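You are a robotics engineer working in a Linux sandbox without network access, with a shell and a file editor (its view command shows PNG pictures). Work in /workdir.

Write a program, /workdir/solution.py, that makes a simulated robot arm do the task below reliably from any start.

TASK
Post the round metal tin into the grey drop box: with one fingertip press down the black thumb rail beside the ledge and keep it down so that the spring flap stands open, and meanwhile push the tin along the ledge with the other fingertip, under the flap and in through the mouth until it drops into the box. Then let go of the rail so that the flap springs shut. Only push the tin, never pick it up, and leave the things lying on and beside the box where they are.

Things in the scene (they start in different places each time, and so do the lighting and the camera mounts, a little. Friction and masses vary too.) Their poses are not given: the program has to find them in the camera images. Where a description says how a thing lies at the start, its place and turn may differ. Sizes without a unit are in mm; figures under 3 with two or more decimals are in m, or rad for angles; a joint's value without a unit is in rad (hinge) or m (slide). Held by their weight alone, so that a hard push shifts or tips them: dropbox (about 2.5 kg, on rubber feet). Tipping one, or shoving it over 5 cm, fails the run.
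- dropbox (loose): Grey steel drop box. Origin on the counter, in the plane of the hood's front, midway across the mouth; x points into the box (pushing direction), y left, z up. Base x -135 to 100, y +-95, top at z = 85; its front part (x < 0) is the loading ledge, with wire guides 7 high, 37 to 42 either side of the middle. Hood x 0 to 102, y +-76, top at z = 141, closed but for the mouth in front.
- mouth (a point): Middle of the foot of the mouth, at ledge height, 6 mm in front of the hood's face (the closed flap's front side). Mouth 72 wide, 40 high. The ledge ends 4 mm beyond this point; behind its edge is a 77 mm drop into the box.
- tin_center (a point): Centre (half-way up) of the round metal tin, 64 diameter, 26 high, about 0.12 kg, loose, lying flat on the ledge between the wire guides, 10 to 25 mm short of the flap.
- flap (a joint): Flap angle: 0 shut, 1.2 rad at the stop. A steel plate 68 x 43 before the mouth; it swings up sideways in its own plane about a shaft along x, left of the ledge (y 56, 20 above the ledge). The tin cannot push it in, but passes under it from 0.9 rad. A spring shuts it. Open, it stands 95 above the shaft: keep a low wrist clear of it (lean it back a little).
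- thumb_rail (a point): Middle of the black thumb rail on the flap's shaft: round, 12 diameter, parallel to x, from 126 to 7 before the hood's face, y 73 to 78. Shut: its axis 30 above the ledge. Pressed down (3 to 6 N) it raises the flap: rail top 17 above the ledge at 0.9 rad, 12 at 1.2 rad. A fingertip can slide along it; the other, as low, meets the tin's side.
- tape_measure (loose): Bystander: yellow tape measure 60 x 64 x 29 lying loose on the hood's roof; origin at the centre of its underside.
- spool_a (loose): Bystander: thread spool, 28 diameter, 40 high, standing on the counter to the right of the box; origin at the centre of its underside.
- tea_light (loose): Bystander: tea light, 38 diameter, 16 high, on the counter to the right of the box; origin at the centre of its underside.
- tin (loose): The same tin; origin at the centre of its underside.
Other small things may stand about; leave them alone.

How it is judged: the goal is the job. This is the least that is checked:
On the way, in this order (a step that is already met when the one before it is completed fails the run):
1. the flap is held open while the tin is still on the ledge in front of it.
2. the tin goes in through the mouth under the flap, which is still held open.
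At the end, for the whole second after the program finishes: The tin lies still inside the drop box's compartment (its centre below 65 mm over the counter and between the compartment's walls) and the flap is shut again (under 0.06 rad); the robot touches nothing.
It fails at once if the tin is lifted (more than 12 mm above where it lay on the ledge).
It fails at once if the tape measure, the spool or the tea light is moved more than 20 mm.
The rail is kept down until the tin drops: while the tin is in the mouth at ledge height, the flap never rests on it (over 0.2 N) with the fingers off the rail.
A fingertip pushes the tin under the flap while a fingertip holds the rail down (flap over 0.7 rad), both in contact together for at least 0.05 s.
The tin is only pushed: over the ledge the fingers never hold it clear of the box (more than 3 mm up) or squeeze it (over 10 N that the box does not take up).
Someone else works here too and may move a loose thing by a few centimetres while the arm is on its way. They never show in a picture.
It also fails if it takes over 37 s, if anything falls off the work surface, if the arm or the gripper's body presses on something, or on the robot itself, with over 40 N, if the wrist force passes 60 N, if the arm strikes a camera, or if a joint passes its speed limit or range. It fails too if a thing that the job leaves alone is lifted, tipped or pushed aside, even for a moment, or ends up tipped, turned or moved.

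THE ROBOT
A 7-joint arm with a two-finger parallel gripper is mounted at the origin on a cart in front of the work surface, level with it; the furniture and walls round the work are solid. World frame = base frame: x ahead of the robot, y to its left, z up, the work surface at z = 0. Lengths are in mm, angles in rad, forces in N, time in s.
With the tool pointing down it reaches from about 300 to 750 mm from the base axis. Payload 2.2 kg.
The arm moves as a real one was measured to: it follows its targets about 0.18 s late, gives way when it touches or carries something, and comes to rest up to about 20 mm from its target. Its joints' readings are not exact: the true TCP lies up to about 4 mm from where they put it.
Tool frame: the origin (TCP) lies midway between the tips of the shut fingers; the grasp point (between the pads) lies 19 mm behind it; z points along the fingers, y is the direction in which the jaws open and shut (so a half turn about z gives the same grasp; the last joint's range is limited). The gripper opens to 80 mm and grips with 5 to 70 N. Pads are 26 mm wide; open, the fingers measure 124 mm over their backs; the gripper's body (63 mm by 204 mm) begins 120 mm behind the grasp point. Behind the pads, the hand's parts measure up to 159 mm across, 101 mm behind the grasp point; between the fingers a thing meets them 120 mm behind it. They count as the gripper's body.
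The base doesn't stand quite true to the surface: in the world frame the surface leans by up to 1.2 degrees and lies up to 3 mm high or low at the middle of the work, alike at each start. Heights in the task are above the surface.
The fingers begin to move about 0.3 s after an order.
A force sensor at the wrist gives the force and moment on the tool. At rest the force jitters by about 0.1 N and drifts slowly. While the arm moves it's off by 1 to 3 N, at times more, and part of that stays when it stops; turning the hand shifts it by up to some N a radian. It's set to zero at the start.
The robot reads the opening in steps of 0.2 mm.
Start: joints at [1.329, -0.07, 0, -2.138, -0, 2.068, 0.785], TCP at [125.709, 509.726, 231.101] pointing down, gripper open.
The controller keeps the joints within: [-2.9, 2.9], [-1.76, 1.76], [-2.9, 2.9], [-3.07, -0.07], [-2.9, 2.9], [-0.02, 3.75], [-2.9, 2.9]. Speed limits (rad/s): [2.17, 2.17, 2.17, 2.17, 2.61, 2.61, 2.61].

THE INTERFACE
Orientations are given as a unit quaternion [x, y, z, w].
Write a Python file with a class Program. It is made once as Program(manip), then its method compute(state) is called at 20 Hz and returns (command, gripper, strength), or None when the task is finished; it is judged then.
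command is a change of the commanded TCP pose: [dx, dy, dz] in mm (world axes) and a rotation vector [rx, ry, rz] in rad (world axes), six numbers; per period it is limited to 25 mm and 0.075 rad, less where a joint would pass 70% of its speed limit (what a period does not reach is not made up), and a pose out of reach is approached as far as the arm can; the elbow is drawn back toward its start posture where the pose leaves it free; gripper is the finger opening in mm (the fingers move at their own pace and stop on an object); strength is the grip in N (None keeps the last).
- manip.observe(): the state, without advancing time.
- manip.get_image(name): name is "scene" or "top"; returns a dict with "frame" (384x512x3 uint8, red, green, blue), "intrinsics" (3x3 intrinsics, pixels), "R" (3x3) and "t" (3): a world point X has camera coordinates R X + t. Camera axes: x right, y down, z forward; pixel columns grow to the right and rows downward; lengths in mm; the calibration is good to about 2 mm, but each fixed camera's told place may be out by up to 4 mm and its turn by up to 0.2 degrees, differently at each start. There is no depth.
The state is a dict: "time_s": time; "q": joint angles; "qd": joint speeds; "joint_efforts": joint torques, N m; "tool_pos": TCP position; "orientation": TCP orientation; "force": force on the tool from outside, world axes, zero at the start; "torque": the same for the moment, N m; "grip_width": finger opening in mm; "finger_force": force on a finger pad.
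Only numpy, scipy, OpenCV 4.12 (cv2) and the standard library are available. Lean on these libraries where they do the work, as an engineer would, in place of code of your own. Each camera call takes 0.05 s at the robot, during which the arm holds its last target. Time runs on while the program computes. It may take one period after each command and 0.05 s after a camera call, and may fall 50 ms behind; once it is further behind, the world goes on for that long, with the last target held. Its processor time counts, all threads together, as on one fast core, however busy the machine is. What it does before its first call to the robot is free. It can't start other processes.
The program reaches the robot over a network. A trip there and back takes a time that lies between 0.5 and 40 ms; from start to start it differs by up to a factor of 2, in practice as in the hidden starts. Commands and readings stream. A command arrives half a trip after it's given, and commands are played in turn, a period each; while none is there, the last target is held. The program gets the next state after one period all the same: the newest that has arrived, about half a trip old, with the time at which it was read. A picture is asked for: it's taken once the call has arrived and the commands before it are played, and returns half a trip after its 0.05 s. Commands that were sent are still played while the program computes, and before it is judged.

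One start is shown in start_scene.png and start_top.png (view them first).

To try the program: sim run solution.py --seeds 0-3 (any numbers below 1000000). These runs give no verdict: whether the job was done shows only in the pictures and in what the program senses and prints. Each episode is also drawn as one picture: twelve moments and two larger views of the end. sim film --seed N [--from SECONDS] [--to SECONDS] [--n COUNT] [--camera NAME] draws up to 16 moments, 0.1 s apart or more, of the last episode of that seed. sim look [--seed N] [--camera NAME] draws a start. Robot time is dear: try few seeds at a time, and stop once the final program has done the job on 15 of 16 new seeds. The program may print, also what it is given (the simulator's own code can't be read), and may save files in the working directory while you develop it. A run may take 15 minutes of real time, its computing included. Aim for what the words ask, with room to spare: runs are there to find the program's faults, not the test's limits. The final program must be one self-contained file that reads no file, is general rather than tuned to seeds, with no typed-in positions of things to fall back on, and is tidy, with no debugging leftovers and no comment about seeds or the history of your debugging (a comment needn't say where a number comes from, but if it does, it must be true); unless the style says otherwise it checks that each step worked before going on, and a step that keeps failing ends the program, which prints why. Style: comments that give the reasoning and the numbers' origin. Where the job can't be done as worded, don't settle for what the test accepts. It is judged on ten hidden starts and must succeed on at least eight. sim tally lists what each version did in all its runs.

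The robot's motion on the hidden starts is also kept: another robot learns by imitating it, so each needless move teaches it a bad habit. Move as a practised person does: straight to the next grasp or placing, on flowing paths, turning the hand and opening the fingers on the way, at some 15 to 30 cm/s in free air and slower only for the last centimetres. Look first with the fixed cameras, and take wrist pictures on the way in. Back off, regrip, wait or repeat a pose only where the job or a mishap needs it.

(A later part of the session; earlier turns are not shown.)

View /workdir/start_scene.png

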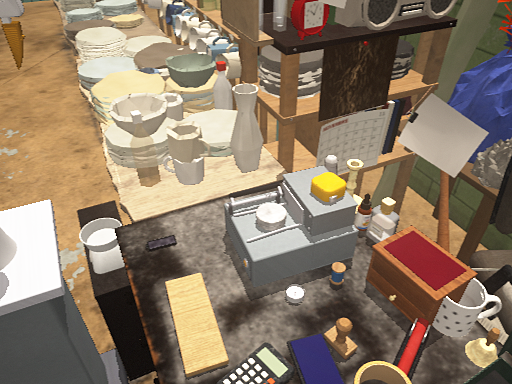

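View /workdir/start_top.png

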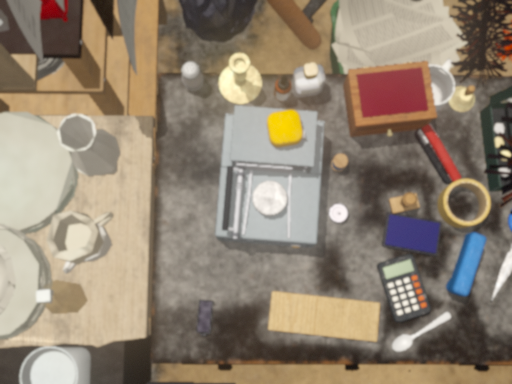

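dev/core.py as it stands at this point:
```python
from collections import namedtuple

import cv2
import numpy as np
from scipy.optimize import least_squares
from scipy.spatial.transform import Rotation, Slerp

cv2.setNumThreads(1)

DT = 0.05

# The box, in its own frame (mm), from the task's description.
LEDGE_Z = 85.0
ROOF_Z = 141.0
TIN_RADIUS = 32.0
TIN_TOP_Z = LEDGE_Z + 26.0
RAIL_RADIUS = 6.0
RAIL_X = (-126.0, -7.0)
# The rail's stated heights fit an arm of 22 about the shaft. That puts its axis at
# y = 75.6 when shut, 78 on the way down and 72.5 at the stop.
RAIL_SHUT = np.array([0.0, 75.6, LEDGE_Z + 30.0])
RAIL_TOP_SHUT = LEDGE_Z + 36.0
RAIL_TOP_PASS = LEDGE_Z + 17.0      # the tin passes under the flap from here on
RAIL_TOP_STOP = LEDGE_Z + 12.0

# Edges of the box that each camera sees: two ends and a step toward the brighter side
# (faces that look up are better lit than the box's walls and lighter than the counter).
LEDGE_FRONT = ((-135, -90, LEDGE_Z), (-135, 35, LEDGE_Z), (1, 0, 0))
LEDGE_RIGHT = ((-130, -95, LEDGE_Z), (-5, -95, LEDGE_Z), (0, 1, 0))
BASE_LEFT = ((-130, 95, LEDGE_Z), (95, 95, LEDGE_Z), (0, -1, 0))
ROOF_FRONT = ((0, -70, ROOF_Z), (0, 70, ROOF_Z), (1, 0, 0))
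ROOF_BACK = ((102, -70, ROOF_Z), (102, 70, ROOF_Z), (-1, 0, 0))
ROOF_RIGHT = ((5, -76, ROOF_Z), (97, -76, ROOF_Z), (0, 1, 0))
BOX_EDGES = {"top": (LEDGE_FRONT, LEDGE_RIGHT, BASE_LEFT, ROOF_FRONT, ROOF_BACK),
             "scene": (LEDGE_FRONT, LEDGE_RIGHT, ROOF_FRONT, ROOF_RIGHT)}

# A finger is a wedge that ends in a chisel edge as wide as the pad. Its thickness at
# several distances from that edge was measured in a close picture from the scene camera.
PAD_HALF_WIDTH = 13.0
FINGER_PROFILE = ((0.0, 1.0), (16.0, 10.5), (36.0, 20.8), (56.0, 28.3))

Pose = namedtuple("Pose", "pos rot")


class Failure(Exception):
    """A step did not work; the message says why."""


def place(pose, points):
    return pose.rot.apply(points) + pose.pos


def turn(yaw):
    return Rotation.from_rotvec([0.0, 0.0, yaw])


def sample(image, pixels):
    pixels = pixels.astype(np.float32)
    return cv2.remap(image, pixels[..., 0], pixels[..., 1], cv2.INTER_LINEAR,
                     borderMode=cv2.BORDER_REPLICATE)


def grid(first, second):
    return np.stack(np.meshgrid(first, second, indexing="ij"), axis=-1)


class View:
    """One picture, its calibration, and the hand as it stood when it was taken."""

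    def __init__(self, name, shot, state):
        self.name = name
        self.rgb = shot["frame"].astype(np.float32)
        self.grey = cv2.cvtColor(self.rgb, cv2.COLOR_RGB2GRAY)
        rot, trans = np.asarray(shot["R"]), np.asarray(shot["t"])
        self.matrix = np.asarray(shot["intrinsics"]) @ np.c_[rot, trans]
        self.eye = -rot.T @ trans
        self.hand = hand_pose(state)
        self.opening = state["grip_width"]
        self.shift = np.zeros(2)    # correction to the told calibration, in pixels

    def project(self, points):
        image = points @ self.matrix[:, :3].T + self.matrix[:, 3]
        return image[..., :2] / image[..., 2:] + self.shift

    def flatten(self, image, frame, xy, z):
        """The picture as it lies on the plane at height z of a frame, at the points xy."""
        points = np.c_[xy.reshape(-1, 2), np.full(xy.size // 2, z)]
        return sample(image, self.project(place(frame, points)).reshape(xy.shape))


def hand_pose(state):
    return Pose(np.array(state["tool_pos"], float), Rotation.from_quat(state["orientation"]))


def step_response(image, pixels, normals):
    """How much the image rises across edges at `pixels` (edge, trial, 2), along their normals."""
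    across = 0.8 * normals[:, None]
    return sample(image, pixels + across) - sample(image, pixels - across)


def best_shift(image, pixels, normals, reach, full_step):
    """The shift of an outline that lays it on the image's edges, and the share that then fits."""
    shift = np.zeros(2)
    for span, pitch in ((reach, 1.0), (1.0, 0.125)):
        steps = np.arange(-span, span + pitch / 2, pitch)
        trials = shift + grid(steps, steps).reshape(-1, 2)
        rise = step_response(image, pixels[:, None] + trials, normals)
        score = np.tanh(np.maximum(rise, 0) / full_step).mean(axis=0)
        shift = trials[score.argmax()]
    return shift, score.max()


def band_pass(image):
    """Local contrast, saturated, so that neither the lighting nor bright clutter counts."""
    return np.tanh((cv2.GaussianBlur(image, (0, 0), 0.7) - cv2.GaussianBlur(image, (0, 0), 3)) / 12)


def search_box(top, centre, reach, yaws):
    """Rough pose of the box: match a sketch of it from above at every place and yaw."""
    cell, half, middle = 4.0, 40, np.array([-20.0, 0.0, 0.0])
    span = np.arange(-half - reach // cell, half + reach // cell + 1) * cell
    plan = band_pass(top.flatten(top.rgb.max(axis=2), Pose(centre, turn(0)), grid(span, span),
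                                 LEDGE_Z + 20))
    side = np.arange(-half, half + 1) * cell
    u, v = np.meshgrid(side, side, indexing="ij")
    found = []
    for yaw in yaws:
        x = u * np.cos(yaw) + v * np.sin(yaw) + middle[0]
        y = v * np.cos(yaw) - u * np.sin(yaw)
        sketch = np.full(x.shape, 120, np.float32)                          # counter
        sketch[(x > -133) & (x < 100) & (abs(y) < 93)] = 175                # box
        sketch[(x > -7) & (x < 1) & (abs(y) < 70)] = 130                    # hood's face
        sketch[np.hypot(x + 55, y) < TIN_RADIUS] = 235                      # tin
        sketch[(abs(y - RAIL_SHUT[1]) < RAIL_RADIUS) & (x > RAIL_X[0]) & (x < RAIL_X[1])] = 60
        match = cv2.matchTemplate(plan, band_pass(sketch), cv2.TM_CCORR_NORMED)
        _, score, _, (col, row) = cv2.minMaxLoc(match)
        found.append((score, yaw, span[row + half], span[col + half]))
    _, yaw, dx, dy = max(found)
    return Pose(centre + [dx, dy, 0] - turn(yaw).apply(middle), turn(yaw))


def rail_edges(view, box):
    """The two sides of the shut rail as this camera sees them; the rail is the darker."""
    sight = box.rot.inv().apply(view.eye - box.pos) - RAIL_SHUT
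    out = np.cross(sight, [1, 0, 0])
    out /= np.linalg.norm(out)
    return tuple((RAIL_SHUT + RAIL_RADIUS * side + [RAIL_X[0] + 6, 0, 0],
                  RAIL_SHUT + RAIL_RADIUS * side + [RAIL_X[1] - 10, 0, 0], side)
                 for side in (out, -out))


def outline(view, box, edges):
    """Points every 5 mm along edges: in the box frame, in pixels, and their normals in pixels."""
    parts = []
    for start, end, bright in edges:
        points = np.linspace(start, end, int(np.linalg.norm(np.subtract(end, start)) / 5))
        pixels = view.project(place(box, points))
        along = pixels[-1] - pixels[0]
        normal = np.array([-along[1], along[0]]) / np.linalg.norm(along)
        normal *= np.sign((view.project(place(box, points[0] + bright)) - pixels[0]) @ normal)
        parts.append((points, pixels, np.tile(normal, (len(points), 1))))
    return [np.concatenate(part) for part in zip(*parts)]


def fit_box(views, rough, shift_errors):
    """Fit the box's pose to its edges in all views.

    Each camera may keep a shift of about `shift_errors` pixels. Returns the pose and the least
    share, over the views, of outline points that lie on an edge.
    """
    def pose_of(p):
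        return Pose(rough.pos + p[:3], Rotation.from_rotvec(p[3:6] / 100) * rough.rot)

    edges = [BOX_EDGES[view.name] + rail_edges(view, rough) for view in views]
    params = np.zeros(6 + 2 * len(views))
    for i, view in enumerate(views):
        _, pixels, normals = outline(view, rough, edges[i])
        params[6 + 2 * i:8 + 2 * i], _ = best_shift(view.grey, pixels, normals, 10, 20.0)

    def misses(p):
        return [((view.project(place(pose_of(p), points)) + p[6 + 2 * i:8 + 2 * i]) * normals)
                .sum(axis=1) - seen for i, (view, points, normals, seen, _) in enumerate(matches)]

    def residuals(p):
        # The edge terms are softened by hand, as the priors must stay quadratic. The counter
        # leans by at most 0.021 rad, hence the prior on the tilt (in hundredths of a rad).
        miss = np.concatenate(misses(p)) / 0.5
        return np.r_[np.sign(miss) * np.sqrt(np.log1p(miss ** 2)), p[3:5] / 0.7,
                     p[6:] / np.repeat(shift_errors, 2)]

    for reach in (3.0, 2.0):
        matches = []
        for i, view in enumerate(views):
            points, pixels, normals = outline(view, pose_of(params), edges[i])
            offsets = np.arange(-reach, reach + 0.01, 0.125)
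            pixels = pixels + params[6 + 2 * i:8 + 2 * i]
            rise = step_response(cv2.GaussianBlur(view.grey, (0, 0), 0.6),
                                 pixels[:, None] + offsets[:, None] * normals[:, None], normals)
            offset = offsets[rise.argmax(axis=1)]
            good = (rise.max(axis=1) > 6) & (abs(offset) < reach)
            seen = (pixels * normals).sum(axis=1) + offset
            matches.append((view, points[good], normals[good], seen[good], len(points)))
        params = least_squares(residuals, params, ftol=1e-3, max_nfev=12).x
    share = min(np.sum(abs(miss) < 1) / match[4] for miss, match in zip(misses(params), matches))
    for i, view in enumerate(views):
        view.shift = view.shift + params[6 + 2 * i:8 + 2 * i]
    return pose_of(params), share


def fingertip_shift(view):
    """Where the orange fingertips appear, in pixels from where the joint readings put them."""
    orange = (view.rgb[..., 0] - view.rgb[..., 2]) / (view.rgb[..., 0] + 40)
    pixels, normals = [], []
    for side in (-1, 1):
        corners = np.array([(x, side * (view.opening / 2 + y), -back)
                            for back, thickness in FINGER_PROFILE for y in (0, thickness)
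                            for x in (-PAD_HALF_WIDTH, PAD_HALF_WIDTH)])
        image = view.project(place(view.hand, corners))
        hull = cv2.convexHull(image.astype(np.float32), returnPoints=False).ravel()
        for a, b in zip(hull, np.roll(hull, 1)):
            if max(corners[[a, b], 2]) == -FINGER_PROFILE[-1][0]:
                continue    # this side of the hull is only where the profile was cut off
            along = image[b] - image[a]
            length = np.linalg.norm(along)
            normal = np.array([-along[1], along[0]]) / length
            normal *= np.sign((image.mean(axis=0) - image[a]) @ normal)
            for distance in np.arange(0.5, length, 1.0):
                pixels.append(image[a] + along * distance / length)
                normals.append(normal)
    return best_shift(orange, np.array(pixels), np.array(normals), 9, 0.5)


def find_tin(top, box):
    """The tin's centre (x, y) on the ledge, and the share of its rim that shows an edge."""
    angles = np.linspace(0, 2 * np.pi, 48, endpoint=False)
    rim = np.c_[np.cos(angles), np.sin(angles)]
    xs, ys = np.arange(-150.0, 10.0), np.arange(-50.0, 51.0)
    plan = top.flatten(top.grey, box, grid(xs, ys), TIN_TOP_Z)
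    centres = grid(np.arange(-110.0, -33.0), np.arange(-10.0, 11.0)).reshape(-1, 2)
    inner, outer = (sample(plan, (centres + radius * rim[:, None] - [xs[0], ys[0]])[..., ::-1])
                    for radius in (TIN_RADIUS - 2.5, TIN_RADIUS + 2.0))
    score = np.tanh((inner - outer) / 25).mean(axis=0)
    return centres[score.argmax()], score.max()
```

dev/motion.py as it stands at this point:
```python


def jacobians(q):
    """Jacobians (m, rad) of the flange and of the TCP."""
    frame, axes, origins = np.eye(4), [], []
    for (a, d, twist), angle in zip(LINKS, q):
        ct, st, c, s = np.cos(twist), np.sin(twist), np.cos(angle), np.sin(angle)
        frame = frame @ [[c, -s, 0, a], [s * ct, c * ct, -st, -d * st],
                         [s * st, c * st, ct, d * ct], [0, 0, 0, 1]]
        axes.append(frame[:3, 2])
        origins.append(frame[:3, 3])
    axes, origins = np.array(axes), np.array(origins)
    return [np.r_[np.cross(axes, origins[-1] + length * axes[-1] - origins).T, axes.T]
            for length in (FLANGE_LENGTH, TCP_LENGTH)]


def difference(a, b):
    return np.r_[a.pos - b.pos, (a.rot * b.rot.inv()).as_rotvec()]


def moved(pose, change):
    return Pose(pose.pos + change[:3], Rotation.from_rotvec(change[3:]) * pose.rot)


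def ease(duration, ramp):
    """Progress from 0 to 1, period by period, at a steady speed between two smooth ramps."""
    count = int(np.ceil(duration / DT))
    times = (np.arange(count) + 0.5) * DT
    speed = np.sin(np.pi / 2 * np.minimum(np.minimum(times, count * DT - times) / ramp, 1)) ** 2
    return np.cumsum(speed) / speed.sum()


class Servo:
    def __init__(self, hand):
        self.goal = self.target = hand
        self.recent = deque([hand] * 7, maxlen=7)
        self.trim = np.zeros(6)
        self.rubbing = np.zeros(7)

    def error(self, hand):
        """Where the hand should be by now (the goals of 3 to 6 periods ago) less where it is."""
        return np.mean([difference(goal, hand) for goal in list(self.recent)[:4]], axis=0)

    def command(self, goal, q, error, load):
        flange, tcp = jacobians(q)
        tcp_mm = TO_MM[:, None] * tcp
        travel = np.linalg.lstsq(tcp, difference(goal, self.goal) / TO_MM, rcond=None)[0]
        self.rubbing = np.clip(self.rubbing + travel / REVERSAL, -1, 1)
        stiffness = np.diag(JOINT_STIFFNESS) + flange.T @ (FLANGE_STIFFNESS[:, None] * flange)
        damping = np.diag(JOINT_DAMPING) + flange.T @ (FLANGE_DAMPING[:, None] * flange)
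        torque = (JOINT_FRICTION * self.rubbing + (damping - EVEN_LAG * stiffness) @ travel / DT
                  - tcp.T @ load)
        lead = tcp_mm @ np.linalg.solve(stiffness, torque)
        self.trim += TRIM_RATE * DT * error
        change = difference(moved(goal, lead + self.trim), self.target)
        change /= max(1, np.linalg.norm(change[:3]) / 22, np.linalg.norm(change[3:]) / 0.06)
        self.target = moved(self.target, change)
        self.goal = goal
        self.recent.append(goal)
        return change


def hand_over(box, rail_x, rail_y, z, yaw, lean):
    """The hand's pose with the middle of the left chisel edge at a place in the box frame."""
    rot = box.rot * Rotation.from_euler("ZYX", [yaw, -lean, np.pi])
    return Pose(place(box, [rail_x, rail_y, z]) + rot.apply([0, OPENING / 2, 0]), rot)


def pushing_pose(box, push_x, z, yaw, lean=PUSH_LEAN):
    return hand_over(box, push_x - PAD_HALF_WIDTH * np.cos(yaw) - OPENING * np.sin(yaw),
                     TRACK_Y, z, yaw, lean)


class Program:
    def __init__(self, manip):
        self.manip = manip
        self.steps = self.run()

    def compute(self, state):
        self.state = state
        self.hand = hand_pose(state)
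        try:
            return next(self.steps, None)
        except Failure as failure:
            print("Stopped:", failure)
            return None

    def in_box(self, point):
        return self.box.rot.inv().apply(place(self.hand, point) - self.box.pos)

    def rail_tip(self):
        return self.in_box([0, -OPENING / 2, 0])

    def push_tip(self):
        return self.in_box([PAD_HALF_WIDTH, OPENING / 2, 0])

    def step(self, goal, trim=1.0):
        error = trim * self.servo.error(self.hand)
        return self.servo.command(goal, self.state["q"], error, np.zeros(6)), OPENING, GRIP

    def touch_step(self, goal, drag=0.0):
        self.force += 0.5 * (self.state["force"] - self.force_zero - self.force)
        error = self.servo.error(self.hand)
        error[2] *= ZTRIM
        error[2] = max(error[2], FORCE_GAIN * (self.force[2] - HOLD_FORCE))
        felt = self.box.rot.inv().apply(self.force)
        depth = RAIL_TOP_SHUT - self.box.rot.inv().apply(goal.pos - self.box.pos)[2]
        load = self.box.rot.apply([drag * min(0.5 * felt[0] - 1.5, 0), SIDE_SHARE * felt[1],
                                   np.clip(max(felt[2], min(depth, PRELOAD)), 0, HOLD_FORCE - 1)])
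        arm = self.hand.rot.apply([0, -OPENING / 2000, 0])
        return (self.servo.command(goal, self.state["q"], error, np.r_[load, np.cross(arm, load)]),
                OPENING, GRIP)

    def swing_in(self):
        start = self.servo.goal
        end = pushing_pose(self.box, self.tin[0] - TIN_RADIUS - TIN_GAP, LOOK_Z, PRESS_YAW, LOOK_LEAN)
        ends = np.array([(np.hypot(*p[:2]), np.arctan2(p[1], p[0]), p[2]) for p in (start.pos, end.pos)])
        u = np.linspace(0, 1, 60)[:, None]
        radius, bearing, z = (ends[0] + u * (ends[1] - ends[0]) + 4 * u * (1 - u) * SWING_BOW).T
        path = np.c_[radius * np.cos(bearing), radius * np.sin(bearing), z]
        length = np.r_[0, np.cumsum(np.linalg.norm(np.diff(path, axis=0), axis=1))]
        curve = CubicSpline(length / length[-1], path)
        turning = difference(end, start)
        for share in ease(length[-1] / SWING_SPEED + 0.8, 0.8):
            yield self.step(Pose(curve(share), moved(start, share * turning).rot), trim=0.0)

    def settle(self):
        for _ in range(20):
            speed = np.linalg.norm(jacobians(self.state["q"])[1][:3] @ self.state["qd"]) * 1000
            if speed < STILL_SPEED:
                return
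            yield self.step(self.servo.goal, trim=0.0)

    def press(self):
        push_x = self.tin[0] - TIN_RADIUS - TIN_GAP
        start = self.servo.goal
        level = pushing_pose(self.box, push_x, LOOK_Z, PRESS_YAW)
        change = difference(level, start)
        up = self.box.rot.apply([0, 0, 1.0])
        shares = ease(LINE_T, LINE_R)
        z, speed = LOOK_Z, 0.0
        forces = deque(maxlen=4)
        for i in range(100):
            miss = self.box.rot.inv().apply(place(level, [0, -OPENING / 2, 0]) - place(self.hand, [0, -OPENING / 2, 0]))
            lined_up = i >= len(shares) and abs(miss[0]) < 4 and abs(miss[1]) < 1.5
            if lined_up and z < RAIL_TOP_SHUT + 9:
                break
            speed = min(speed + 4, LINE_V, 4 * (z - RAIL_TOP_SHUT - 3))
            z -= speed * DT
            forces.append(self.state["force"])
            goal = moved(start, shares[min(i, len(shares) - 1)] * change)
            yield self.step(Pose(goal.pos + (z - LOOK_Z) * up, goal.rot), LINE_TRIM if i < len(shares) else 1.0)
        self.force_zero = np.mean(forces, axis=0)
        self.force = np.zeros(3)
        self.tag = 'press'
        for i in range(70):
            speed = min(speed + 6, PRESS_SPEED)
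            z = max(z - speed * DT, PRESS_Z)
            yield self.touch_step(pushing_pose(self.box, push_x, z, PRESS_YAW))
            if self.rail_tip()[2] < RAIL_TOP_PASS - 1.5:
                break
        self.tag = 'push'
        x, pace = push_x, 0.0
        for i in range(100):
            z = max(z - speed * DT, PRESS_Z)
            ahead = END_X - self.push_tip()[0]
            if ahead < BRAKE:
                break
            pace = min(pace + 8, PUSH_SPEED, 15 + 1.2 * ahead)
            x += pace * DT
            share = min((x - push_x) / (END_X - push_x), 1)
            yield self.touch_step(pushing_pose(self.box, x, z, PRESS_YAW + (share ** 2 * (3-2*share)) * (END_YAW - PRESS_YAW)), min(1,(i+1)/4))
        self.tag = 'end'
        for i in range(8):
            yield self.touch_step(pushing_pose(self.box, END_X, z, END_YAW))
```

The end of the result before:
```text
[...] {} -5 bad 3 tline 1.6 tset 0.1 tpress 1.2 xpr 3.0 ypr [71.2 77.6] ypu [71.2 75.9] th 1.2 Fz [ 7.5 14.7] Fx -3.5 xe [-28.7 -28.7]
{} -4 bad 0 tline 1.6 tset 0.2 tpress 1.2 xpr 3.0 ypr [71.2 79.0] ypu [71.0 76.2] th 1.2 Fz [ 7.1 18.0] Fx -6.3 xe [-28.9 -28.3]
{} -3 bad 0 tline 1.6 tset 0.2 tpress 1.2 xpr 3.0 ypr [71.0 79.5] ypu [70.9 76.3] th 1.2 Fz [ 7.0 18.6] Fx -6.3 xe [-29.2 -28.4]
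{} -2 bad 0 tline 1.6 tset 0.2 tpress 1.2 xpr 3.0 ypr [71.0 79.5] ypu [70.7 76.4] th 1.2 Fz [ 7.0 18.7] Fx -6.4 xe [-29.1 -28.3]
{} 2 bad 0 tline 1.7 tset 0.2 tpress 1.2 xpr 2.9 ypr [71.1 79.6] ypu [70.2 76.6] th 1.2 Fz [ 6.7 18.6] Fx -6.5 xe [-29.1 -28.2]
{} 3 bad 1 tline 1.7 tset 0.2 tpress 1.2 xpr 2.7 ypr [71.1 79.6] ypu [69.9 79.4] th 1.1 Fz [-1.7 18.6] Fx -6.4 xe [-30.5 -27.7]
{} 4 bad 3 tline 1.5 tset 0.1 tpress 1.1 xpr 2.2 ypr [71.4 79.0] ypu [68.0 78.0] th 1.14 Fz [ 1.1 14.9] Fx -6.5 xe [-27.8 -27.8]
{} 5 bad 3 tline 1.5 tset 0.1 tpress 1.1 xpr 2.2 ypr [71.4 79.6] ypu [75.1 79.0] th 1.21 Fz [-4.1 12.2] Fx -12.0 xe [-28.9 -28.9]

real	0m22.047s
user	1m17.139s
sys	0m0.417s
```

```bash
cd /workdir; python3 - <<'E'
core=open('dev/core.py').read()
body=core[core.index('# The box, in its own frame'):]
head='''"""Post the tin into the drop box.

The left fingertip presses the thumb rail down and slides along it, while the right one, a
gripper's opening away and just as low, pushes the tin in under the open flap.

Three things shape the program:
* The fingers end in chisel edges about 1 mm thick, which would slip off the round rail if they
  lay along it. So the hand is yawed, and the edge lies level and askew across the rail.
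* The cameras and the joint readings each err by more than the rail is wide across its top. So
  the hand arrives leaning back, where both cameras see the fingertips, and the box is measured
  again relative to them. That look also catches anything that was moved in the meantime.
* The arm is soft and its joints rub. So every target is led by what a model of the arm says it
  will give way, and a slow integrator takes out the rest.
"""
from collections import deque, namedtuple

import cv2
import numpy as np
from scipy.interpolate import CubicSpline
from scipy.optimize import least_squares
from scipy.spatial.transform import Rotation

cv2.setNumThreads(1)

DT = 0.05

'''
consts='''
# The arm's links (a, d, twist; m and rad, modified Denavit-Hartenberg) are those of a Franka
# Panda, which reproduce the reported TCP pose. The springs, dampers and friction (SI units) were
# fitted to recorded moves. Joint 3 gets no friction lead, as the controller steers the elbow.
LINKS = ((0, 0.333, 0), (0, 0, -np.pi / 2), (0, 0.316, np.pi / 2), (0.0825, 0, np.pi / 2),
         (-0.0825, 0.384, -np.pi / 2), (0, 0, np.pi / 2), (0.088, 0, np.pi / 2))
FLANGE_LENGTH, TCP_LENGTH = 0.107, 0.3123
TO_MM = np.array([1000.0] * 3 + [1.0] * 3)
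JOINT_STIFFNESS = np.array([44.0, 25.0, 90.0, 14.0, 42.0, 19.0, 7.0])
JOINT_DAMPING = np.array([6.0, 5.5, 12.0, 3.2, 4.7, 1.8, 0.6])
JOINT_FRICTION = np.array([0.5, 0.7, 0.0, 0.55, 0.7, 0.5, 0.3])
FLANGE_STIFFNESS = np.array([290.0] * 3 + [10.0] * 3)
FLANGE_DAMPING = np.array([30.0] * 3 + [1.6] * 3)
EVEN_LAG = 0.13     # s: all joints are made to lag alike, so the tip stays on its path
REVERSAL = 0.004    # rad of travel over which the friction lead builds up
TRIM_RATE = 2.0     # 1/s: well damped with the quarter second that the arm takes to answer

OPENING = 75.0      # puts the right fingertip on the tin's middle when the left is on the rail
GRIP = 70.0         # holds that opening stiffly; nothing is ever between the fingers
LOOK_LEAN = 0.38    # enough for the top camera to see the fingertips past the wrist
LOOK_Z = ROOF_Z + 8     # the tips stay above the hood, wherever the box may have been moved to
# The yaw spreads the 26 mm edge over 11 mm across the rail while that swings down its arc. It
# also puts the left finger ahead, so it must shrink for that finger to end 6 mm short of the flap.
PRESS_YAW, END_YAW = -0.44, -0.23
# The rail rolls under the finger and drags it outward, so the press starts a little inboard of
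# where the rail ends up.
PRESS_Y, SLIDE_Y = 71.3, 72.3
TIN_GAP = 9.0                   # the right finger comes down this far behind the tin
END_X = LEDGE_END_X + 5 - TIN_RADIUS    # leaves the tin's centre 5 mm past the ledge's end
PRESS_Z = RAIL_TOP_STOP - 3     # aims through the stop, yet clear of the ledge if the rail is missed
HOLD_FORCE = 8.0                # the rail needs up to 6 N; much more would drag the box along
JAM_FORCE = 14.0                # sliding on the rail takes less than half of this

SWING_SPEED, PRESS_SPEED, PUSH_SPEED = 280.0, 24.0, 50.0
# Half-way, the swing about the base is drawn in by 60 mm and lifted by 65. That carries the tips
# at about 250 mm past the crockery on the next table, which stands up to 190 mm high there.
SWING_BOW = np.array([-60.0, 0.0, 65.0])
ATTEMPTS = 3

Pose ='''
body=body.replace('\nPose =',consts,1)
body=body.replace("ROOF_Z = 141.0\n","LEDGE_END_X = -2.0\nROOF_Z = 141.0\n")
body=body.replace('''    def __init__(self, name, shot, state):
        self.name = name
''','''    def __init__(self, name, shot, before, after):
        self.name = name
''').replace('''        self.hand = hand_pose(state)
        self.opening = state["grip_width"]
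''','''        self.axis = rot[2]
        self.hand = moved(hand_pose(before), difference(hand_pose(after), hand_pose(before)) / 2)
        self.opening = after["grip_width"]
''')
body=body.replace('''def turn(yaw):''','''def within(pose, points):
    return pose.rot.inv().apply(points - pose.pos)


def difference(a, b):
    return np.r_[a.pos - b.pos, (a.rot * b.rot.inv()).as_rotvec()]


def moved(pose, change):
    return Pose(pose.pos + change[:3], Rotation.from_rotvec(change[3:]) * pose.rot)


def turn(yaw):''').replace("box.rot.inv().apply(view.eye - box.pos)","within(box, view.eye)")
body=body.replace("def find_tin(top, box):","def find_tin(view, box):").replace("plan = top.flatten(top.grey, box, grid(xs, ys), TIN_TOP_Z)","plan = view.flatten(view.grey, box, grid(xs, ys), TIN_TOP_Z)")
m=open('dev/motion.py').read()
jac=m[m.index('def jacobians'):m.index('def difference')]
ea=m[m.index('def ease'):m.index('class Servo')]
tail='''

'''+jac+ea+'''class Servo:
    """Turns the poses that the hand should pass through into commands."""

    def __init__(self, hand):
        self.goal = self.target = hand
        self.recent = deque([hand] * 7, maxlen=7)
        self.trim = np.zeros(6)
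        self.rubbing = np.zeros(7)      # the way each joint last turned, from -1 to 1

    def catch_up(self):
        """The arm has had time to reach the last goal."""
        self.recent.extend([self.goal] * self.recent.maxlen)

    def error(self, hand):
        """Where the hand should be by now (the goals of 4 to 7 periods ago) less where it is."""
        return np.mean([difference(goal, hand) for goal in list(self.recent)[:4]], axis=0)

    def command(self, goal, q, error, load):
        """The change of target that leads to `goal` against the wrench `load` (N, N m)."""
        flange, tcp = jacobians(q)
        travel = np.linalg.lstsq(tcp, difference(goal, self.goal) / TO_MM, rcond=None)[0]
        self.rubbing = np.clip(self.rubbing + travel / REVERSAL, -1, 1)
        stiffness = np.diag(JOINT_STIFFNESS) + flange.T @ (FLANGE_STIFFNESS[:, None] * flange)
        damping = np.diag(JOINT_DAMPING) + flange.T @ (FLANGE_DAMPING[:, None] * flange)
        torque = (JOINT_FRICTION * self.rubbing + (damping - EVEN_LAG * stiffness) @ travel / DT
                  - tcp.T @ load)
        lead = TO_MM * (tcp @ np.linalg.solve(stiffness, torque))
        self.trim += TRIM_RATE * DT * error
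        change = difference(moved(goal, lead + self.trim), self.target)
        # Stay inside the robot's limits per period, so that its target and ours remain the same.
        change /= max(1, np.linalg.norm(change[:3]) / 18, np.linalg.norm(change[3:]) / 0.06)
        self.target = moved(self.target, change)
        self.goal = goal
        self.recent.append(goal)
        return change


RAIL_TIP = np.array([0.0, -OPENING / 2, 0.0])           # middle of the left edge, tool frame
PUSH_TIP = np.array([PAD_HALF_WIDTH, OPENING / 2, 0.0])  # front corner of the right edge


def working_pose(box, push_x, rail_y, z, yaw, lean=0.0):
    """The hand's pose from the pushing tip's x, the rail tip's y and their height (box frame)."""
    rot = Rotation.from_euler("ZYX", [yaw, -lean, np.pi])
    tcp = [push_x - rot.apply(PUSH_TIP)[0], rail_y - rot.apply(RAIL_TIP)[1], z]
    return Pose(place(box, tcp), box.rot * rot)


class Program:
    def __init__(self, manip):
        self.manip = manip
        self.steps = self.run()
        self.state = self.hand = self.servo = None
        self.box = None
        self.start_x = None     # where the pushing tip comes down, behind the tin
        self.force_zero = np.zeros(3)
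        self.force = np.zeros(3)    # smoothed, in the box frame
        self.scene_shift = np.zeros(2)

    def compute(self, state):
        self.state, self.hand = state, hand_pose(state)
        return next(self.steps, None)

    def run(self):
        self.servo = Servo(self.hand)
        try:
            self.find_box()
        except Failure as failure:
            print("Stopped:", failure)
            return
        yield from self.swing_in()
        for attempt in range(1, ATTEMPTS + 1):
            try:
                yield from self.settle()
                self.measure_at_hand()
                yield from self.line_up()
                yield from self.press()
                yield from self.push()
                yield from self.let_go()
                self.check_posted()
                print("The tin is in the box and the flap is shut.")
                return
            except Failure as failure:
                print(f"Attempt {attempt} failed: {failure}")
            yield from self.back_off()
        print(f"Stopped: {ATTEMPTS} attempts failed.")

    # Looking

    def look(self, name):
        before = self.manip.observe()
        shot = self.manip.get_image(name)
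        self.state = self.manip.observe()
        self.hand = hand_pose(self.state)
        return View(name, shot, before, self.state)

    def locate(self, views, rough, shift_errors):
        box, share = fit_box(views, rough, shift_errors)
        if share < 0.5:
            raise Failure("the box's outline was not found")
        self.box = box
        tin, share = find_tin(views[0], box)
        if share < 0.4:
            raise Failure("the tin was not seen on the ledge")
        self.start_x = tin[0] - TIN_RADIUS - TIN_GAP

    def find_box(self):
        """Search the top camera's field for the box, turned any way that the arm could serve."""
        top, scene = self.look("top"), self.look("scene")
        centre = top.eye - top.axis * top.eye[2] / top.axis[2]
        rough = search_box(top, centre, 320, np.radians(np.arange(-64, 65, 4)))
        self.locate([top, scene], rough, [2.0, 1.5])    # the cameras' stated errors, in pixels

    def measure_at_hand(self):
        """Measure box and tin again, with both cameras set true by the fingertips."""
        views = [self.look("top"), self.look("scene")]
        self.servo.catch_up()
        for view in views:
            view.shift, share = fingertip_shift(view)
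            if share < 0.25:
                raise Failure(f"the {view.name} camera does not see the fingertips")
        yaw = self.box.rot.as_euler("ZYX")[0]
        rough = search_box(views[0], self.box.pos, 90, yaw + np.radians(np.arange(-21, 22, 3)))
        self.locate(views, rough, [0.1, 0.1])
        self.scene_shift = views[1].shift

    def check_posted(self):
        scene = self.look("scene")
        scene.shift = self.scene_shift
        _, pixels, normals = outline(scene, self.box, rail_edges(scene, self.box))
        self.checks = (best_shift(scene.grey, pixels, normals, 1, 20.0), find_tin(scene, self.box))

    # Moving

    def tip(self, point):
        return within(self.box, place(self.hand, point))

    def look_pose(self):
        return working_pose(self.box, self.start_x, PRESS_Y, LOOK_Z, PRESS_YAW, LOOK_LEAN)

    def step(self, goal, trim=0.0):
        """One period in free air; `trim` is the share of the error that the integrator gets."""
        error = trim * self.servo.error(self.hand)
        return self.servo.command(goal, self.state["q"], error, np.zeros(6)), OPENING, GRIP

    def step_on_rail(self, goal, preload, sliding=0.0):
        """One period of bearing on the rail, with no more than the holding force."""
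        felt = self.box.rot.inv().apply(self.state["force"] - self.force_zero)
        self.force += 0.5 * (felt - self.force)
        error = self.servo.error(self.hand)
        # The arm gives about 2 mm per N here, so a force error is worth about that in height.
        error[2] = max(0.6 * error[2], 1.5 * (self.force[2] - HOLD_FORCE))
        # Lean into the forces felt, though only in part, or they would feed on themselves.
        load = self.box.rot.apply([sliding * min(0.5 * self.force[0] - 1.5, 0), 0.7 * self.force[1],
                                   min(max(self.force[2], preload), HOLD_FORCE - 1)])
        moment = np.cross(self.hand.rot.apply(RAIL_TIP) / 1000, load)
        return self.servo.command(goal, self.state["q"], error, np.r_[load, moment]), OPENING, GRIP

    def glide(self, end, duration):
        start = self.servo.goal
        for share in ease(duration, duration / 2):
            yield self.step(moved(start, share * difference(end, start)))

    def swing_in(self):
        """One sweep about the base, turning the hand on the way, to just above the ledge."""
        start, end = self.servo.goal, self.look_pose()
        first, last = (np.array([np.hypot(x, y), np.arctan2(y, x), z])
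                       for x, y, z in (start.pos, end.pos))
        u = np.linspace(0, 1, 60)[:, None]
        radius, bearing, z = (first + u * (last - first) + 4 * u * (1 - u) * SWING_BOW).T
        path = np.c_[radius * np.cos(bearing), radius * np.sin(bearing), z]
        length = np.r_[0, np.cumsum(np.linalg.norm(np.diff(path, axis=0), axis=1))]
        curve = CubicSpline(length / length[-1], path)
        ramp = 0.8
        for share in ease(length[-1] / SWING_SPEED + ramp, ramp):
            yield self.step(Pose(curve(share), moved(start, share * difference(end, start)).rot))

    def settle(self):
        """Let the hand slow to 20 mm/s, at which pictures and joint readings agree to 0.5 mm."""
        for _ in range(20):
            tcp = jacobians(self.state["q"])[1]
            if np.linalg.norm(tcp[:3] @ self.state["qd"]) < 0.02:
                return
            yield self.step(self.servo.goal)

    def line_up(self):
        """Stand the hand upright while sinking to just above the rail."""
        start = self.servo.goal
        end = working_pose(self.box, self.start_x, PRESS_Y, RAIL_TOP_SHUT + 5, PRESS_YAW)
        forces = deque(maxlen=5)
        for share in ease(1.3, 0.5):
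            forces.append(self.state["force"])
            yield self.step(moved(start, share * difference(end, start)), trim=0.6)
        for _ in range(40):
            forces.append(self.state["force"])
            miss = self.tip(RAIL_TIP) - within(self.box, place(end, RAIL_TIP))
            if abs(miss[0]) < 4 and abs(miss[1]) < 1.5 and miss[2] < 6:
                self.force_zero, self.force = np.mean(forces, axis=0), np.zeros(3)
                return
            yield self.step(end, trim=1.0)
        raise Failure("the fingertip would not line up over the rail")

    def press(self):
        """Press the rail down until the flap is open wider than the tin needs."""
        z = within(self.box, self.servo.goal.pos)[2]
        for _ in range(70):
            z = max(z - PRESS_SPEED * DT, PRESS_Z)
            yield self.step_on_rail(working_pose(self.box, self.start_x, PRESS_Y, z, PRESS_YAW),
                                    preload=np.clip(RAIL_TOP_SHUT - z, 0, 3.5))
            if self.tip(RAIL_TIP)[2] < RAIL_TOP_PASS - 1.5:
                if self.force[2] < 1.2:
                    raise Failure("the fingertip missed the rail")
                return
        raise Failure("the rail would not go down")

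    def push(self):
        """Slide along the rail, keeping it on its stop, until the tin is over the ledge's end."""
        x, z = self.start_x, within(self.box, self.servo.goal.pos)[2]
        speed, unloaded = 0.0, 0
        for period in range(100):
            ahead = END_X - self.tip(PUSH_TIP)[0]
            if ahead < 3:       # the arm runs on by about this much
                break
            unloaded = unloaded + 1 if np.linalg.norm(self.force[1:]) < 1.5 else 0
            if unloaded > 2:
                raise Failure("the fingertip slipped off the rail")
            if self.force[0] < -JAM_FORCE:
                raise Failure("the tin jammed")
            speed = min(speed + 8, PUSH_SPEED, 15 + 1.2 * ahead)
            x += speed * DT
            z = max(z - PRESS_SPEED * DT, PRESS_Z)
            done = min((x - self.start_x) / (END_X - self.start_x), 1)
            yaw = PRESS_YAW + (END_YAW - PRESS_YAW) * done ** 2 * (3 - 2 * done)
            y = PRESS_Y + (SLIDE_Y - PRESS_Y) * done
            yield self.step_on_rail(working_pose(self.box, x, y, z, yaw), preload=3.5,
                                    sliding=min((period + 1) / 4, 1))
        else:
            raise Failure("the push did not reach the mouth")
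        # The arm needs 0.2 s to stop, and the tin about as long again to tip and fall clear.
        for _ in range(8):
            yield self.step_on_rail(working_pose(self.box, END_X, SLIDE_Y, PRESS_Z, END_YAW), 3.5)

    def let_go(self):
        """Rise off the rail, drawing back from the flap as it comes down."""
        yield from self.glide(working_pose(self.box, END_X - 25, SLIDE_Y, LOOK_Z + 10, END_YAW), 1.0)
        yield from self.settle()

    def back_off(self):
        """After a mishap: straight up from whatever is touched, then back to where we look."""
        here = self.servo.goal
        rise = LOOK_Z - within(self.box, here.pos)[2]
        if rise > 10:
            yield from self.glide(Pose(here.pos + [0, 0, rise], here.rot), 0.8)
        yield from self.glide(self.look_pose(), 1.2)
'''
open('solution.py','w').write(head+body+tail)
E
cat > dev/logtail.py <<'E'


import pickle as _pk, time as _t, os as _os
_P = Program
class Program(_P):
    def __init__(s, m):
        super().__init__(m); s._log = []; s._ims = []; s._boxes = []
    def look(s, name):
        v = super().look(name); s._ims.append((name, v.rgb.astype(np.uint8), v.matrix, v.eye, v.axis, v.hand.pos, v.hand.rot.as_quat(), v.opening, s.state['time_s'])); s._views = getattr(s, '_views', []) + [v]; return v
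    def locate(s, views, rough, e):
        pre = [v.shift.copy() for v in views]
        try: super().locate(views, rough, e)
        finally:
            if s.box is not None:
                s._boxes.append((s.box.pos, s.box.rot.as_quat()))
                print('box', s.box.pos.round(1), s.box.rot.as_euler('ZYX', degrees=True).round(1), 'pre', np.round(pre, 1).tolist(), 'post', np.round([v.shift for v in views], 1).tolist(), 'x0', s.start_x)
    def compute(s, st):
        c = super().compute(st)
        g = s.steps; tag = ''
        while getattr(g, 'gi_yieldfrom', None) is not None and not tag: g = g.gi_yieldfrom; tag = g.gi_code.co_name
        if c is None:
            print(getattr(s, 'checks', ''))
            f = '/workdir/data/run_%d_%d.pkl' % (_t.time(), _os.getpid()); print(f)
            _pk.dump(dict(log=s._log, ims=s._ims, boxes=s._boxes, shifts=[v.shift for v in s._views]), open(f, 'wb'))
        else:
            s._log.append((st, tag, np.r_[s.servo.goal.pos, s.servo.goal.rot.as_quat()], np.r_[s.servo.target.pos, s.servo.target.rot.as_quat()], s.servo.error(s.hand), s.force_zero.copy(), len(s._boxes) - 1))
        return c
E
cat > dev/show.py <<'E'
import sys,pickle,glob; sys.path.insert(0,'/workdir')
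from solution import *
np.set_printoptions(precision=1,suppress=True,linewidth=220,floatmode='fixed')
def rows(f):
    d=pickle.load(open(f,'rb'));R=[]
    for st,tag,g,t,e,f0,bi in d['log']:
        box=Pose(d['boxes'][bi][0],Rotation.from_quat(d['boxes'][bi][1]));h=hand_pose(st);B=box.rot.inv()
        R.append(dict(t=st['time_s'],tag=tag,tip=within(box,place(h,RAIL_TIP))-[0,0,85],push=within(box,place(h,PUSH_TIP))-[0,0,85],e=-B.apply(e[:3]),ang=(B*h.rot*Rotation.from_euler('x',np.pi)).as_euler('ZYX',degrees=True),F=B.apply(st['force']-f0),c=B.apply(t[:3]-g[:3])))
    return d,R
if __name__=='__main__':
    d,R=rows(sys.argv[1] if len(sys.argv)>1 else sorted(glob.glob('data/run_*'))[-1])
    for i,r in enumerate(R):
        if i%(6 if r['tag']=='swing_in' else 2)==0: print('%.2f %8s'%(r['t'],r['tag']),r['tip'],'e',r['e'],'ang',r['ang'],'F',r['F'],'push',r['push'],'c',r['c'])
E
cat solution.py dev/logtail.py > dev/logged.py; sim run dev/logged.py --seeds 1; python3 dev/show.py
```

```text
seed 1: ran (11.89 s, 0.11 s of it while the program computed)
  peaks (forces smoothed over 0.04 s; joint_speed as a share of its limit): {'wrist_N': 10.08, 'joint_speed': 0.27}
  printed:
    box [ 628.8 -165.3   -8.9] [-4.4 -0.5 -0.2] pre [[0.0, 0.0], [0.0, 0.0]] post [[-2.2, 2.3], [-0.3, -2.1]] x0 -99.0
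    box [ 629.1 -166.9   -1.7] [-4.6 -0.7 -0.3] pre [[-3.0, 3.1], [0.0, 0.2]] post [[-2.9, 3.0], [-0.2, 0.2]] x0 -99.0
    The tin is in the box and the flap is shut.
    ((array([-1.25,  1.  ]), np.float32(0.8635205)), (array([-55.,  -8.]), np.float32(0.42010152)))
    /workdir/data/run_1799215694_1815.pkl
seed 1 drawn, picture: /workdir/pics/film_15_1.png
1 run
0.00 swing_in [-588.7  639.4  159.8] e [ 0.0 -0.0 -0.0] ang [80.6  0.1  0.5] F [0.0 0.0 0.0] push [-512.6  640.0  159.1] c [ 0.0 -0.0  0.0]
0.52 swing_in [-588.6  639.4  159.9] e [-0.8  0.4 -0.2] ang [80.6  0.1  0.5] F [-0.4  0.2  0.1] push [-512.5  639.9  159.2] c [ 1.6 -4.9  0.1]
0.82 swing_in [-572.1  634.1  159.3] e [-5.4  3.4 -4.6] ang [78.1  0.1 -0.2] F [-0.8  1.0 -0.6] push [-496.0  631.4  159.5] c [-0.8 -4.1 -0.1]
1.12 swing_in [-515.3  612.1  168.2] e [-7.1  7.3 -4.8] ang [70.2 -1.3 -1.7] F [-0.9  0.1 -0.3] push [-440.4  598.8  170.6] c [-2.0 -4.0  0.1]
1.42 swing_in [-441.6  571.6  178.5] e [-4.6  6.0 -1.8] ang [59.5 -3.5 -3.2] F [0.6 0.1 0.0] push [-370.6  544.6  183.5] c [-2.7 -3.0  0.1]
1.72 swing_in [-373.9  524.6  181.2] e [-4.9  6.2 -0.9] ang [48.8 -5.8 -4.4] F [-0.8 -0.3 -0.2] push [-309.5  484.7  188.3] c [-3.2 -2.1  0.3]
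2.02 swing_in [-310.4  470.7  177.8] e [-4.5  6.5 -0.2] ang [38.1 -8.3 -5.2] F [-0.6  0.1 -0.4] push [-254.9  419.2  186.4] c [-3.4 -1.1  0.5]
2.32 swing_in [-252.7  410.5  168.5] e [-4.3  6.8  0.7] ang [ 27.4 -11.0  -5.4] F [0.3 0.4 0.6] push [-208.2  349.4  178.0] c [-3.4 -0.1  0.7]
2.62 swing_in [-202.7  344.8  154.8] e [-5.0  6.8  2.7] ang [ 16.5 -13.7  -5.2] F [0.2 0.4 1.1] push [-170.9  276.3  164.4] c [-2.8  0.8  0.6]
2.92 swing_in [-161.1  275.0  137.9] e [-6.8  7.1  6.2] ang [  5.6 -16.4  -4.3] F [-1.5 -0.6  0.1] push [-143.0  201.6  147.0] c [ 2.0  2.0 -3.4]
3.22 swing_in [-121.6  203.4  110.3] e [-3.0  9.4  2.9] ang [ -5.5 -18.5  -3.4] F [-0.2  0.6 -0.8] push [-118.0  127.9  118.6] c [ 2.7  1.7 -3.8]
3.52 swing_in [-94.4 129.1  82.9] e [-2.1  7.5  1.0] ang [-16.4 -20.4  -1.9] F [-2.2 -0.3 -0.1] push [-104.7   54.0   89.7] c [ 2.8  0.3 -4.0]
3.82 swing_in [-84.8  80.4  61.5] e [-4.6  1.6 -4.9] ang [-23.3 -21.3  -0.6] F [-0.6 -0.0 -0.9] push [-103.6    6.8   67.0] c [ 2.9 -0.9 -3.1]
3.92   settle [-83.8  73.1  58.4] e [-5.0 -0.6 -6.2] ang [-24.3 -21.4  -0.4] F [-1.5  0.1 -0.9] push [-103.7   -0.1   63.6] c [ 2.8 -0.9 -3.1]
4.02  line_up [-83.2  70.9  50.5] e [-4.1 -1.6 -5.9] ang [-24.6 -21.3  -0.3] F [-1.3  0.1 -0.5] push [-103.6   -2.2   55.7] c [ 3.0 -0.7 -2.7]
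4.33  line_up [-82.1  71.7  51.3] e [-3.8 -0.8 -5.6] ang [-24.7 -21.4  -0.3] F [-1.2  0.6 -0.2] push [-102.6   -1.4   56.4] c [ 2.6 -1.4 -1.9]
4.43  line_up [-82.0  71.9  51.4] e [-3.6 -0.6 -5.5] ang [-24.7 -21.4  -0.3] F [-1.3  0.4 -0.4] push [-102.4   -1.2   56.6] c [ 4.8 -0.3 -1.0]
4.53  line_up [-80.7  72.2  52.5] e [-2.4 -0.3 -4.3] ang [-24.8 -21.5  -0.2] F [-1.3  0.5 -0.3] push [-101.3   -0.9   57.5] c [ 6.0 -0.1 -1.0]
4.63  line_up [-79.1  72.9  53.5] e [-0.9  0.5 -2.7] ang [-25.0 -20.9  -0.2] F [-0.8  0.5 -0.1] push [-99.9  -0.2  58.4] c [ 6.9 -0.0 -0.9]
4.73  line_up [-77.9  73.7  53.8] e [ 0.3  1.5 -1.3] ang [-25.2 -19.7  -0.2] F [-1.1  0.7  0.1] push [-98.8   0.7  58.4] c [ 7.3 -0.1 -0.8]
4.83  line_up [-77.6  74.0  53.1] e [ 0.6  1.8 -0.3] ang [-25.3 -17.7  -0.2] F [-1.1  0.7  0.1] push [-98.5   0.9  57.3] c [ 7.6 -0.2 -0.6]
4.93  line_up [-77.6  73.4  52.0] e [0.6 1.4 0.6] ang [-25.4 -15.3  -0.3] F [-1.4  0.4 -0.1] push [-98.5   0.3  55.8] c [ 7.9 -0.2 -0.5]
5.03  line_up [-77.6  72.4  50.7] e [0.8 0.6 1.3] ang [-25.3 -12.8  -0.4] F [-1.2  0.2  0.4] push [-98.3  -0.7  54.0] c [ 8.1 -0.1 -0.5]
5.13  line_up [-77.6  71.5  49.1] e [ 0.9 -0.3  1.8] ang [-25.3 -10.2  -0.4] F [-0.6  0.5  0.3] push [-98.1  -1.8  51.9] c [ 7.5 -0.4 -0.3]
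5.23  line_up [-77.6  70.8  47.2] e [ 1.0 -0.8  2.0] ang [-25.2  -7.5  -0.5] F [-0.8  1.1 -0.0] push [-97.9  -2.5  49.5] c [ 6.1 -0.7  0.3]
5.33  line_up [-77.5  70.1  45.3] e [ 1.2 -1.4  1.9] ang [-25.2  -5.0  -0.5] F [-1.2  0.3  0.1] push [-97.7  -3.3  47.0] c [ 4.4 -0.7  1.0]
5.43  line_up [-77.1  69.1  43.3] e [ 1.7 -2.3  1.3] ang [-25.1  -2.9  -0.4] F [-0.6  0.0 -0.3] push [-97.2  -4.3  44.5] c [ 3.0 -0.1  1.6]
5.53  line_up [-76.6  67.9  41.4] e [ 2.3 -3.4  0.2] ang [-25.0  -1.5  -0.4] F [-0.3  0.3  0.2] push [-96.6  -5.5  42.2] c [2.3 0.7 1.8]
5.63  line_up [-76.2  67.3  40.0] e [ 2.8 -4.1 -0.9] ang [-25.0  -0.7  -0.3] F [-0.7  0.3  0.0] push [-96.1  -6.2  40.5] c [1.8 1.6 2.0]
5.73  line_up [-76.2  67.6  39.3] e [ 2.7 -3.8 -1.6] ang [-25.0  -0.4  -0.2] F [-1.0  0.3  0.0] push [-96.1  -5.9  39.6] c [1.3 2.4 2.3]
5.83  line_up [-76.6  68.8  39.2] e [ 2.4 -2.6 -1.7] ang [-25.0  -0.2  -0.1] F [-1.0  0.2  0.2] push [-96.5  -4.7  39.3] c [0.8 3.1 2.6]
5.93    press [-76.8  70.0  39.1] e [ 2.1 -1.4 -1.9] ang [-24.9  -0.1  -0.0] F [-0.0  0.1 -0.1] push [-96.7  -3.5  39.1] c [2.1 2.9 2.3]
6.03    press [-77.0  71.0  39.1] e [ 2.0 -0.4 -2.0] ang [-24.9  -0.0   0.0] F [-0.1 -0.2  0.3] push [-96.8  -2.5  39.0] c [4.3 2.9 0.8]
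6.13    press [-77.0  71.4  39.0] e [ 2.0 -0.0 -1.2] ang [-24.9   0.0   0.1] F [ 0.1  0.2 -0.1] push [-96.8  -2.1  38.9] c [ 1.5  2.8 -1.7]
6.23    press [-77.0  71.8  39.0] e [2.0 0.4 0.9] ang [-24.9   0.0   0.1] F [-0.1  0.2  0.1] push [-96.8  -1.8  38.8] c [-3.3  2.8 -8.5]
6.33    press [-77.8  71.8  37.8] e [1.2 0.4 2.1] ang [-24.9   0.2   0.1] F [0.1 0.1 0.3] push [-97.5  -1.7  37.6] c [-5.0  2.9 -9.2]
6.43    press [-79.1  72.1  34.1] e [-0.1  0.7  0.8] ang [-24.9   0.3   0.1] F [1.3 1.6 3.4] push [-98.9  -1.4  33.8] c [-4.9  1.0 -9.2]
6.53    press [-79.2  74.1  30.9] e [-0.2  2.7 -0.1] ang [-24.9   0.3   0.3] F [1.5 1.5 2.8] push [-99.0   0.6  30.4] c [-4.9 -0.5 -9.0]
6.63    press [-79.3  75.0  28.1] e [-0.3  3.6 -0.6] ang [-24.8   0.2   0.3] F [1.6 2.0 3.0] push [-99.0   1.5  27.6] c [-4.8 -2.2 -8.8]
6.73    press [-79.6  74.7  25.6] e [-0.6  3.3 -0.6] ang [-24.9   0.1   0.3] F [0.9 1.7 3.1] push [-99.4   1.2  25.2] c [-4.8 -2.9 -8.5]
6.83    press [-80.2  73.6  23.3] e [-1.3  2.2 -0.5] ang [-25.0   0.2   0.3] F [0.7 2.3 2.3] push [-100.1    0.1   22.8] c [-4.5 -4.2 -8.3]
6.93    press [-80.6  72.3  21.0] e [-1.8  1.0 -0.4] ang [-25.1   0.2   0.3] F [0.5 2.0 2.7] push [-100.7   -1.1   20.6] c [-4.2 -4.3 -8.1]
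7.03    press [-80.9  71.4  18.7] e [-2.1  0.1 -0.3] ang [-25.2   0.2   0.3] F [0.8 1.8 2.8] push [-101.1   -2.0   18.3] c [-3.9 -4.0 -7.9]
7.13    press [-80.9  70.9  16.5] e [-2.1 -0.3 -0.1] ang [-25.3   0.2   0.3] F [0.3 2.0 3.2] push [-101.2   -2.4   16.0] c [-3.5 -3.9 -7.7]
7.23     push [-80.8  70.8  14.2] e [-2.0 -0.4  0.0] ang [-25.3   0.2   0.3] F [0.2 0.8 3.0] push [-101.0   -2.5   13.8] c [ 2.4 -3.1 -6.4]
7.33     push [-80.6  70.3  12.2] e [-1.9 -1.0  0.4] ang [-25.3   0.2   0.3] F [-0.6  0.6  3.7] push [-100.9   -3.1   11.7] c [ 7.9 -2.4 -4.0]
7.43     push [-80.1  70.0  10.5] e [-2.4 -1.3  0.6] ang [-25.3   0.2   0.3] F [-1.6 -0.3  4.2] push [-100.5   -3.4   10.1] c [ 6.4 -0.1 -3.9]
7.53     push [-78.2  70.2  10.6] e [-2.8 -1.1  1.3] ang [-25.3   0.1   0.3] F [-3.0 -0.4  3.8] push [-98.5  -3.2  10.1] c [ 9.1  0.6 -3.5]
7.63     push [-74.0  71.1  11.0] e [-2.2 -0.2  1.8] ang [-25.2  -0.1   0.4] F [-2.6 -0.6  3.8] push [-94.1  -2.3  10.5] c [ 9.6  1.4 -3.2]
7.73     push [-68.0  72.4  11.2] e [-0.5  1.2  1.9] ang [-24.9  -0.3   0.5] F [-2.3 -0.6  4.2] push [-87.8  -1.1  10.7] c [ 8.7  2.0 -4.1]
7.83     push [-62.0  74.0  11.0] e [1.4 2.7 1.7] ang [-24.5  -0.5   0.5] F [-2.7  0.1  3.9] push [-81.3   0.3  10.5] c [ 8.6  0.7 -3.9]
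7.93     push [-57.3  75.8  10.3] e [2.3 4.5 1.0] ang [-23.6  -0.5   0.5] F [-2.0 -0.0  3.7] push [-75.5   1.9   9.8] c [ 7.3 -0.5 -3.7]
8.03     push [-53.7  77.3   9.4] e [2.4 5.9 0.1] ang [-22.4  -0.4   0.5] F [-1.6  1.7  2.0] push [-70.3   3.0   8.8] c [ 6.3 -4.0 -3.3]
8.13     push [-50.4  78.3   8.4] e [ 2.4  6.8 -0.9] ang [-21.1  -0.3   0.5] F [-1.0  2.3  2.1] push [-65.2   3.7   7.9] c [ 4.5 -7.3 -3.6]
8.23     push [-48.3  78.3   7.5] e [ 1.3  6.7 -1.8] ang [-19.7  -0.1   0.4] F [-1.8  3.3  1.5] push [-61.3   3.3   7.0] c [  4.5 -10.7  -3.2]
8.33     push [-47.5  77.3   6.4] e [-1.2  5.6 -2.8] ang [-18.3   0.2   0.3] F [-2.5  4.0  2.8] push [-58.6   2.0   6.0] c [  5.7 -13.9  -2.4]
8.43     push [-46.4  77.0   6.3] e [-3.5  5.2 -2.9] ang [-16.9   0.5   0.3] F [-2.9  5.1  1.6] push [-55.8   1.5   5.8] c [  7.1 -17.6  -1.7]
8.53     push [-44.5  76.6   6.3] e [-5.0  4.7 -2.9] ang [-15.7   0.6   0.3] F [-3.9  6.1  1.7] push [-52.2   0.9   5.8] c [  9.2 -21.1  -0.8]
8.63     push [-41.5  76.2   6.5] e [-5.6  4.1 -2.7] ang [-14.7   0.6   0.3] F [-4.2  7.2  1.9] push [-47.9   0.3   6.0] c [ 10.9 -24.5  -0.0]
8.73     push [-37.7  75.7   6.7] e [-5.5  3.6 -2.5] ang [-14.0   0.5   0.3] F [-4.1  7.8  1.6] push [-43.2  -0.2   6.2] c [ 11.9 -26.9   0.5]
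8.83     push [-33.1  75.1   7.4] e [-4.3  2.8 -1.7] ang [-13.5   0.3   0.3] F [-4.5  8.0  2.8] push [-37.9  -0.9   7.0] c [ 12.9 -28.7   1.0]
8.93     push [-26.6  72.7   9.5] e [-1.2  0.5  0.4] ang [-13.3  -0.1   0.1] F [-2.2  4.3  2.4] push [-31.3  -3.3   9.3] c [ -1.4 -24.4   1.1]
9.03     push [-21.0  65.4  12.2] e [ 1.6 -6.9  3.4] ang [-13.3  -0.5  -0.2] F [-5.0  7.7  3.8] push [-25.5 -10.6  12.7] c [-10.1 -21.7  -0.6]
9.13     push [-21.7  65.7  11.9] e [ 1.3 -6.6  3.0] ang [-13.1  -0.3  -0.2] F [0.7 3.9 4.1] push [-26.0 -10.3  12.2] c [-10.8 -18.6  -2.0]
9.23     push [-22.1  65.4  11.7] e [ 2.5 -7.0  2.8] ang [-13.1  -0.3  -0.2] F [2.6 4.9 3.6] push [-26.4 -10.6  12.0] c [-10.9 -15.9  -2.0]
9.33   let_go [-22.2  65.6  11.5] e [ 2.4 -6.7  2.6] ang [-13.1  -0.2  -0.2] F [2.7 3.3 3.8] push [-26.6 -10.4  11.8] c [-7.2 -4.1  7.5]
9.43   let_go [-22.2  65.8  11.5] e [ 2.4 -6.5  2.7] ang [-13.1  -0.2  -0.2] F [2.5 2.8 3.9] push [-26.5 -10.2  11.9] c [-9.2 -3.9  7.8]
9.53   let_go [-21.7  67.4  12.6] e [ 3.0 -4.9  3.6] ang [-12.9  -0.3  -0.2] F [-0.5  0.3  3.5] push [-25.8  -8.6  12.9] c [-12.4  -3.6   8.4]
9.63   let_go [-21.8  68.3  15.2] e [ 3.5 -4.0  5.1] ang [-12.8  -0.5  -0.1] F [ 0.1 -0.2  3.1] push [-25.7  -7.7  15.5] c [-13.3  -3.9   8.2]
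9.73   let_go [-22.4  68.7  18.7] e [ 4.3 -3.7  4.8] ang [-12.8  -0.7  -0.1] F [ 1.5 -0.1  2.5] push [-26.4  -7.4  19.0] c [-13.9  -4.4   8.1]
9.83   let_go [-24.1  67.5  23.7] e [ 5.5 -4.8  2.4] ang [-12.7  -0.8  -0.3] F [ 1.6 -3.3  1.9] push [-27.9  -8.5  24.2] c [-14.1  -5.0   8.0]
9.93   let_go [-28.2  65.2  30.8] e [ 5.7 -7.2 -1.1] ang [-12.6  -0.6  -0.5] F [ 1.3 -1.8 -0.0] push [-31.9 -10.8  31.6] c [-13.7  -5.6   8.0]
10.03   let_go [-34.3  64.6  40.3] e [ 4.3 -7.8 -4.0] ang [-12.6  -0.3  -0.6] F [ 0.5 -0.6 -0.4] push [-38.1 -11.5  41.2] c [-13.0  -6.1   8.0]
10.13   let_go [-40.4  65.5  51.8] e [ 2.8 -6.9 -4.3] ang [-12.6  -0.0  -0.7] F [ 0.7 -0.2  0.1] push [-44.1 -10.5  52.7] c [-12.3  -6.5   8.0]
10.23   let_go [-45.0  65.9  63.8] e [ 1.8 -6.5 -1.5] ang [-12.5  -0.0  -0.7] F [ 0.2 -0.2  1.1] push [-48.5 -10.1  64.7] c [-11.9  -6.7   8.0]
10.33   let_go [-48.2  66.1  73.3] e [ 0.8 -6.3  2.5] ang [-12.4  -0.1  -0.8] F [ 0.4 -0.3  0.5] push [-51.6  -9.9  74.3] c [-11.8  -6.8   8.0]
10.43   let_go [-50.0  66.1  78.5] e [-0.1 -6.3  5.5] ang [-12.4  -0.2  -0.8] F [ 0.1 -0.0  1.0] push [-53.4  -9.9  79.6] c [-11.8  -6.8   7.9]
```

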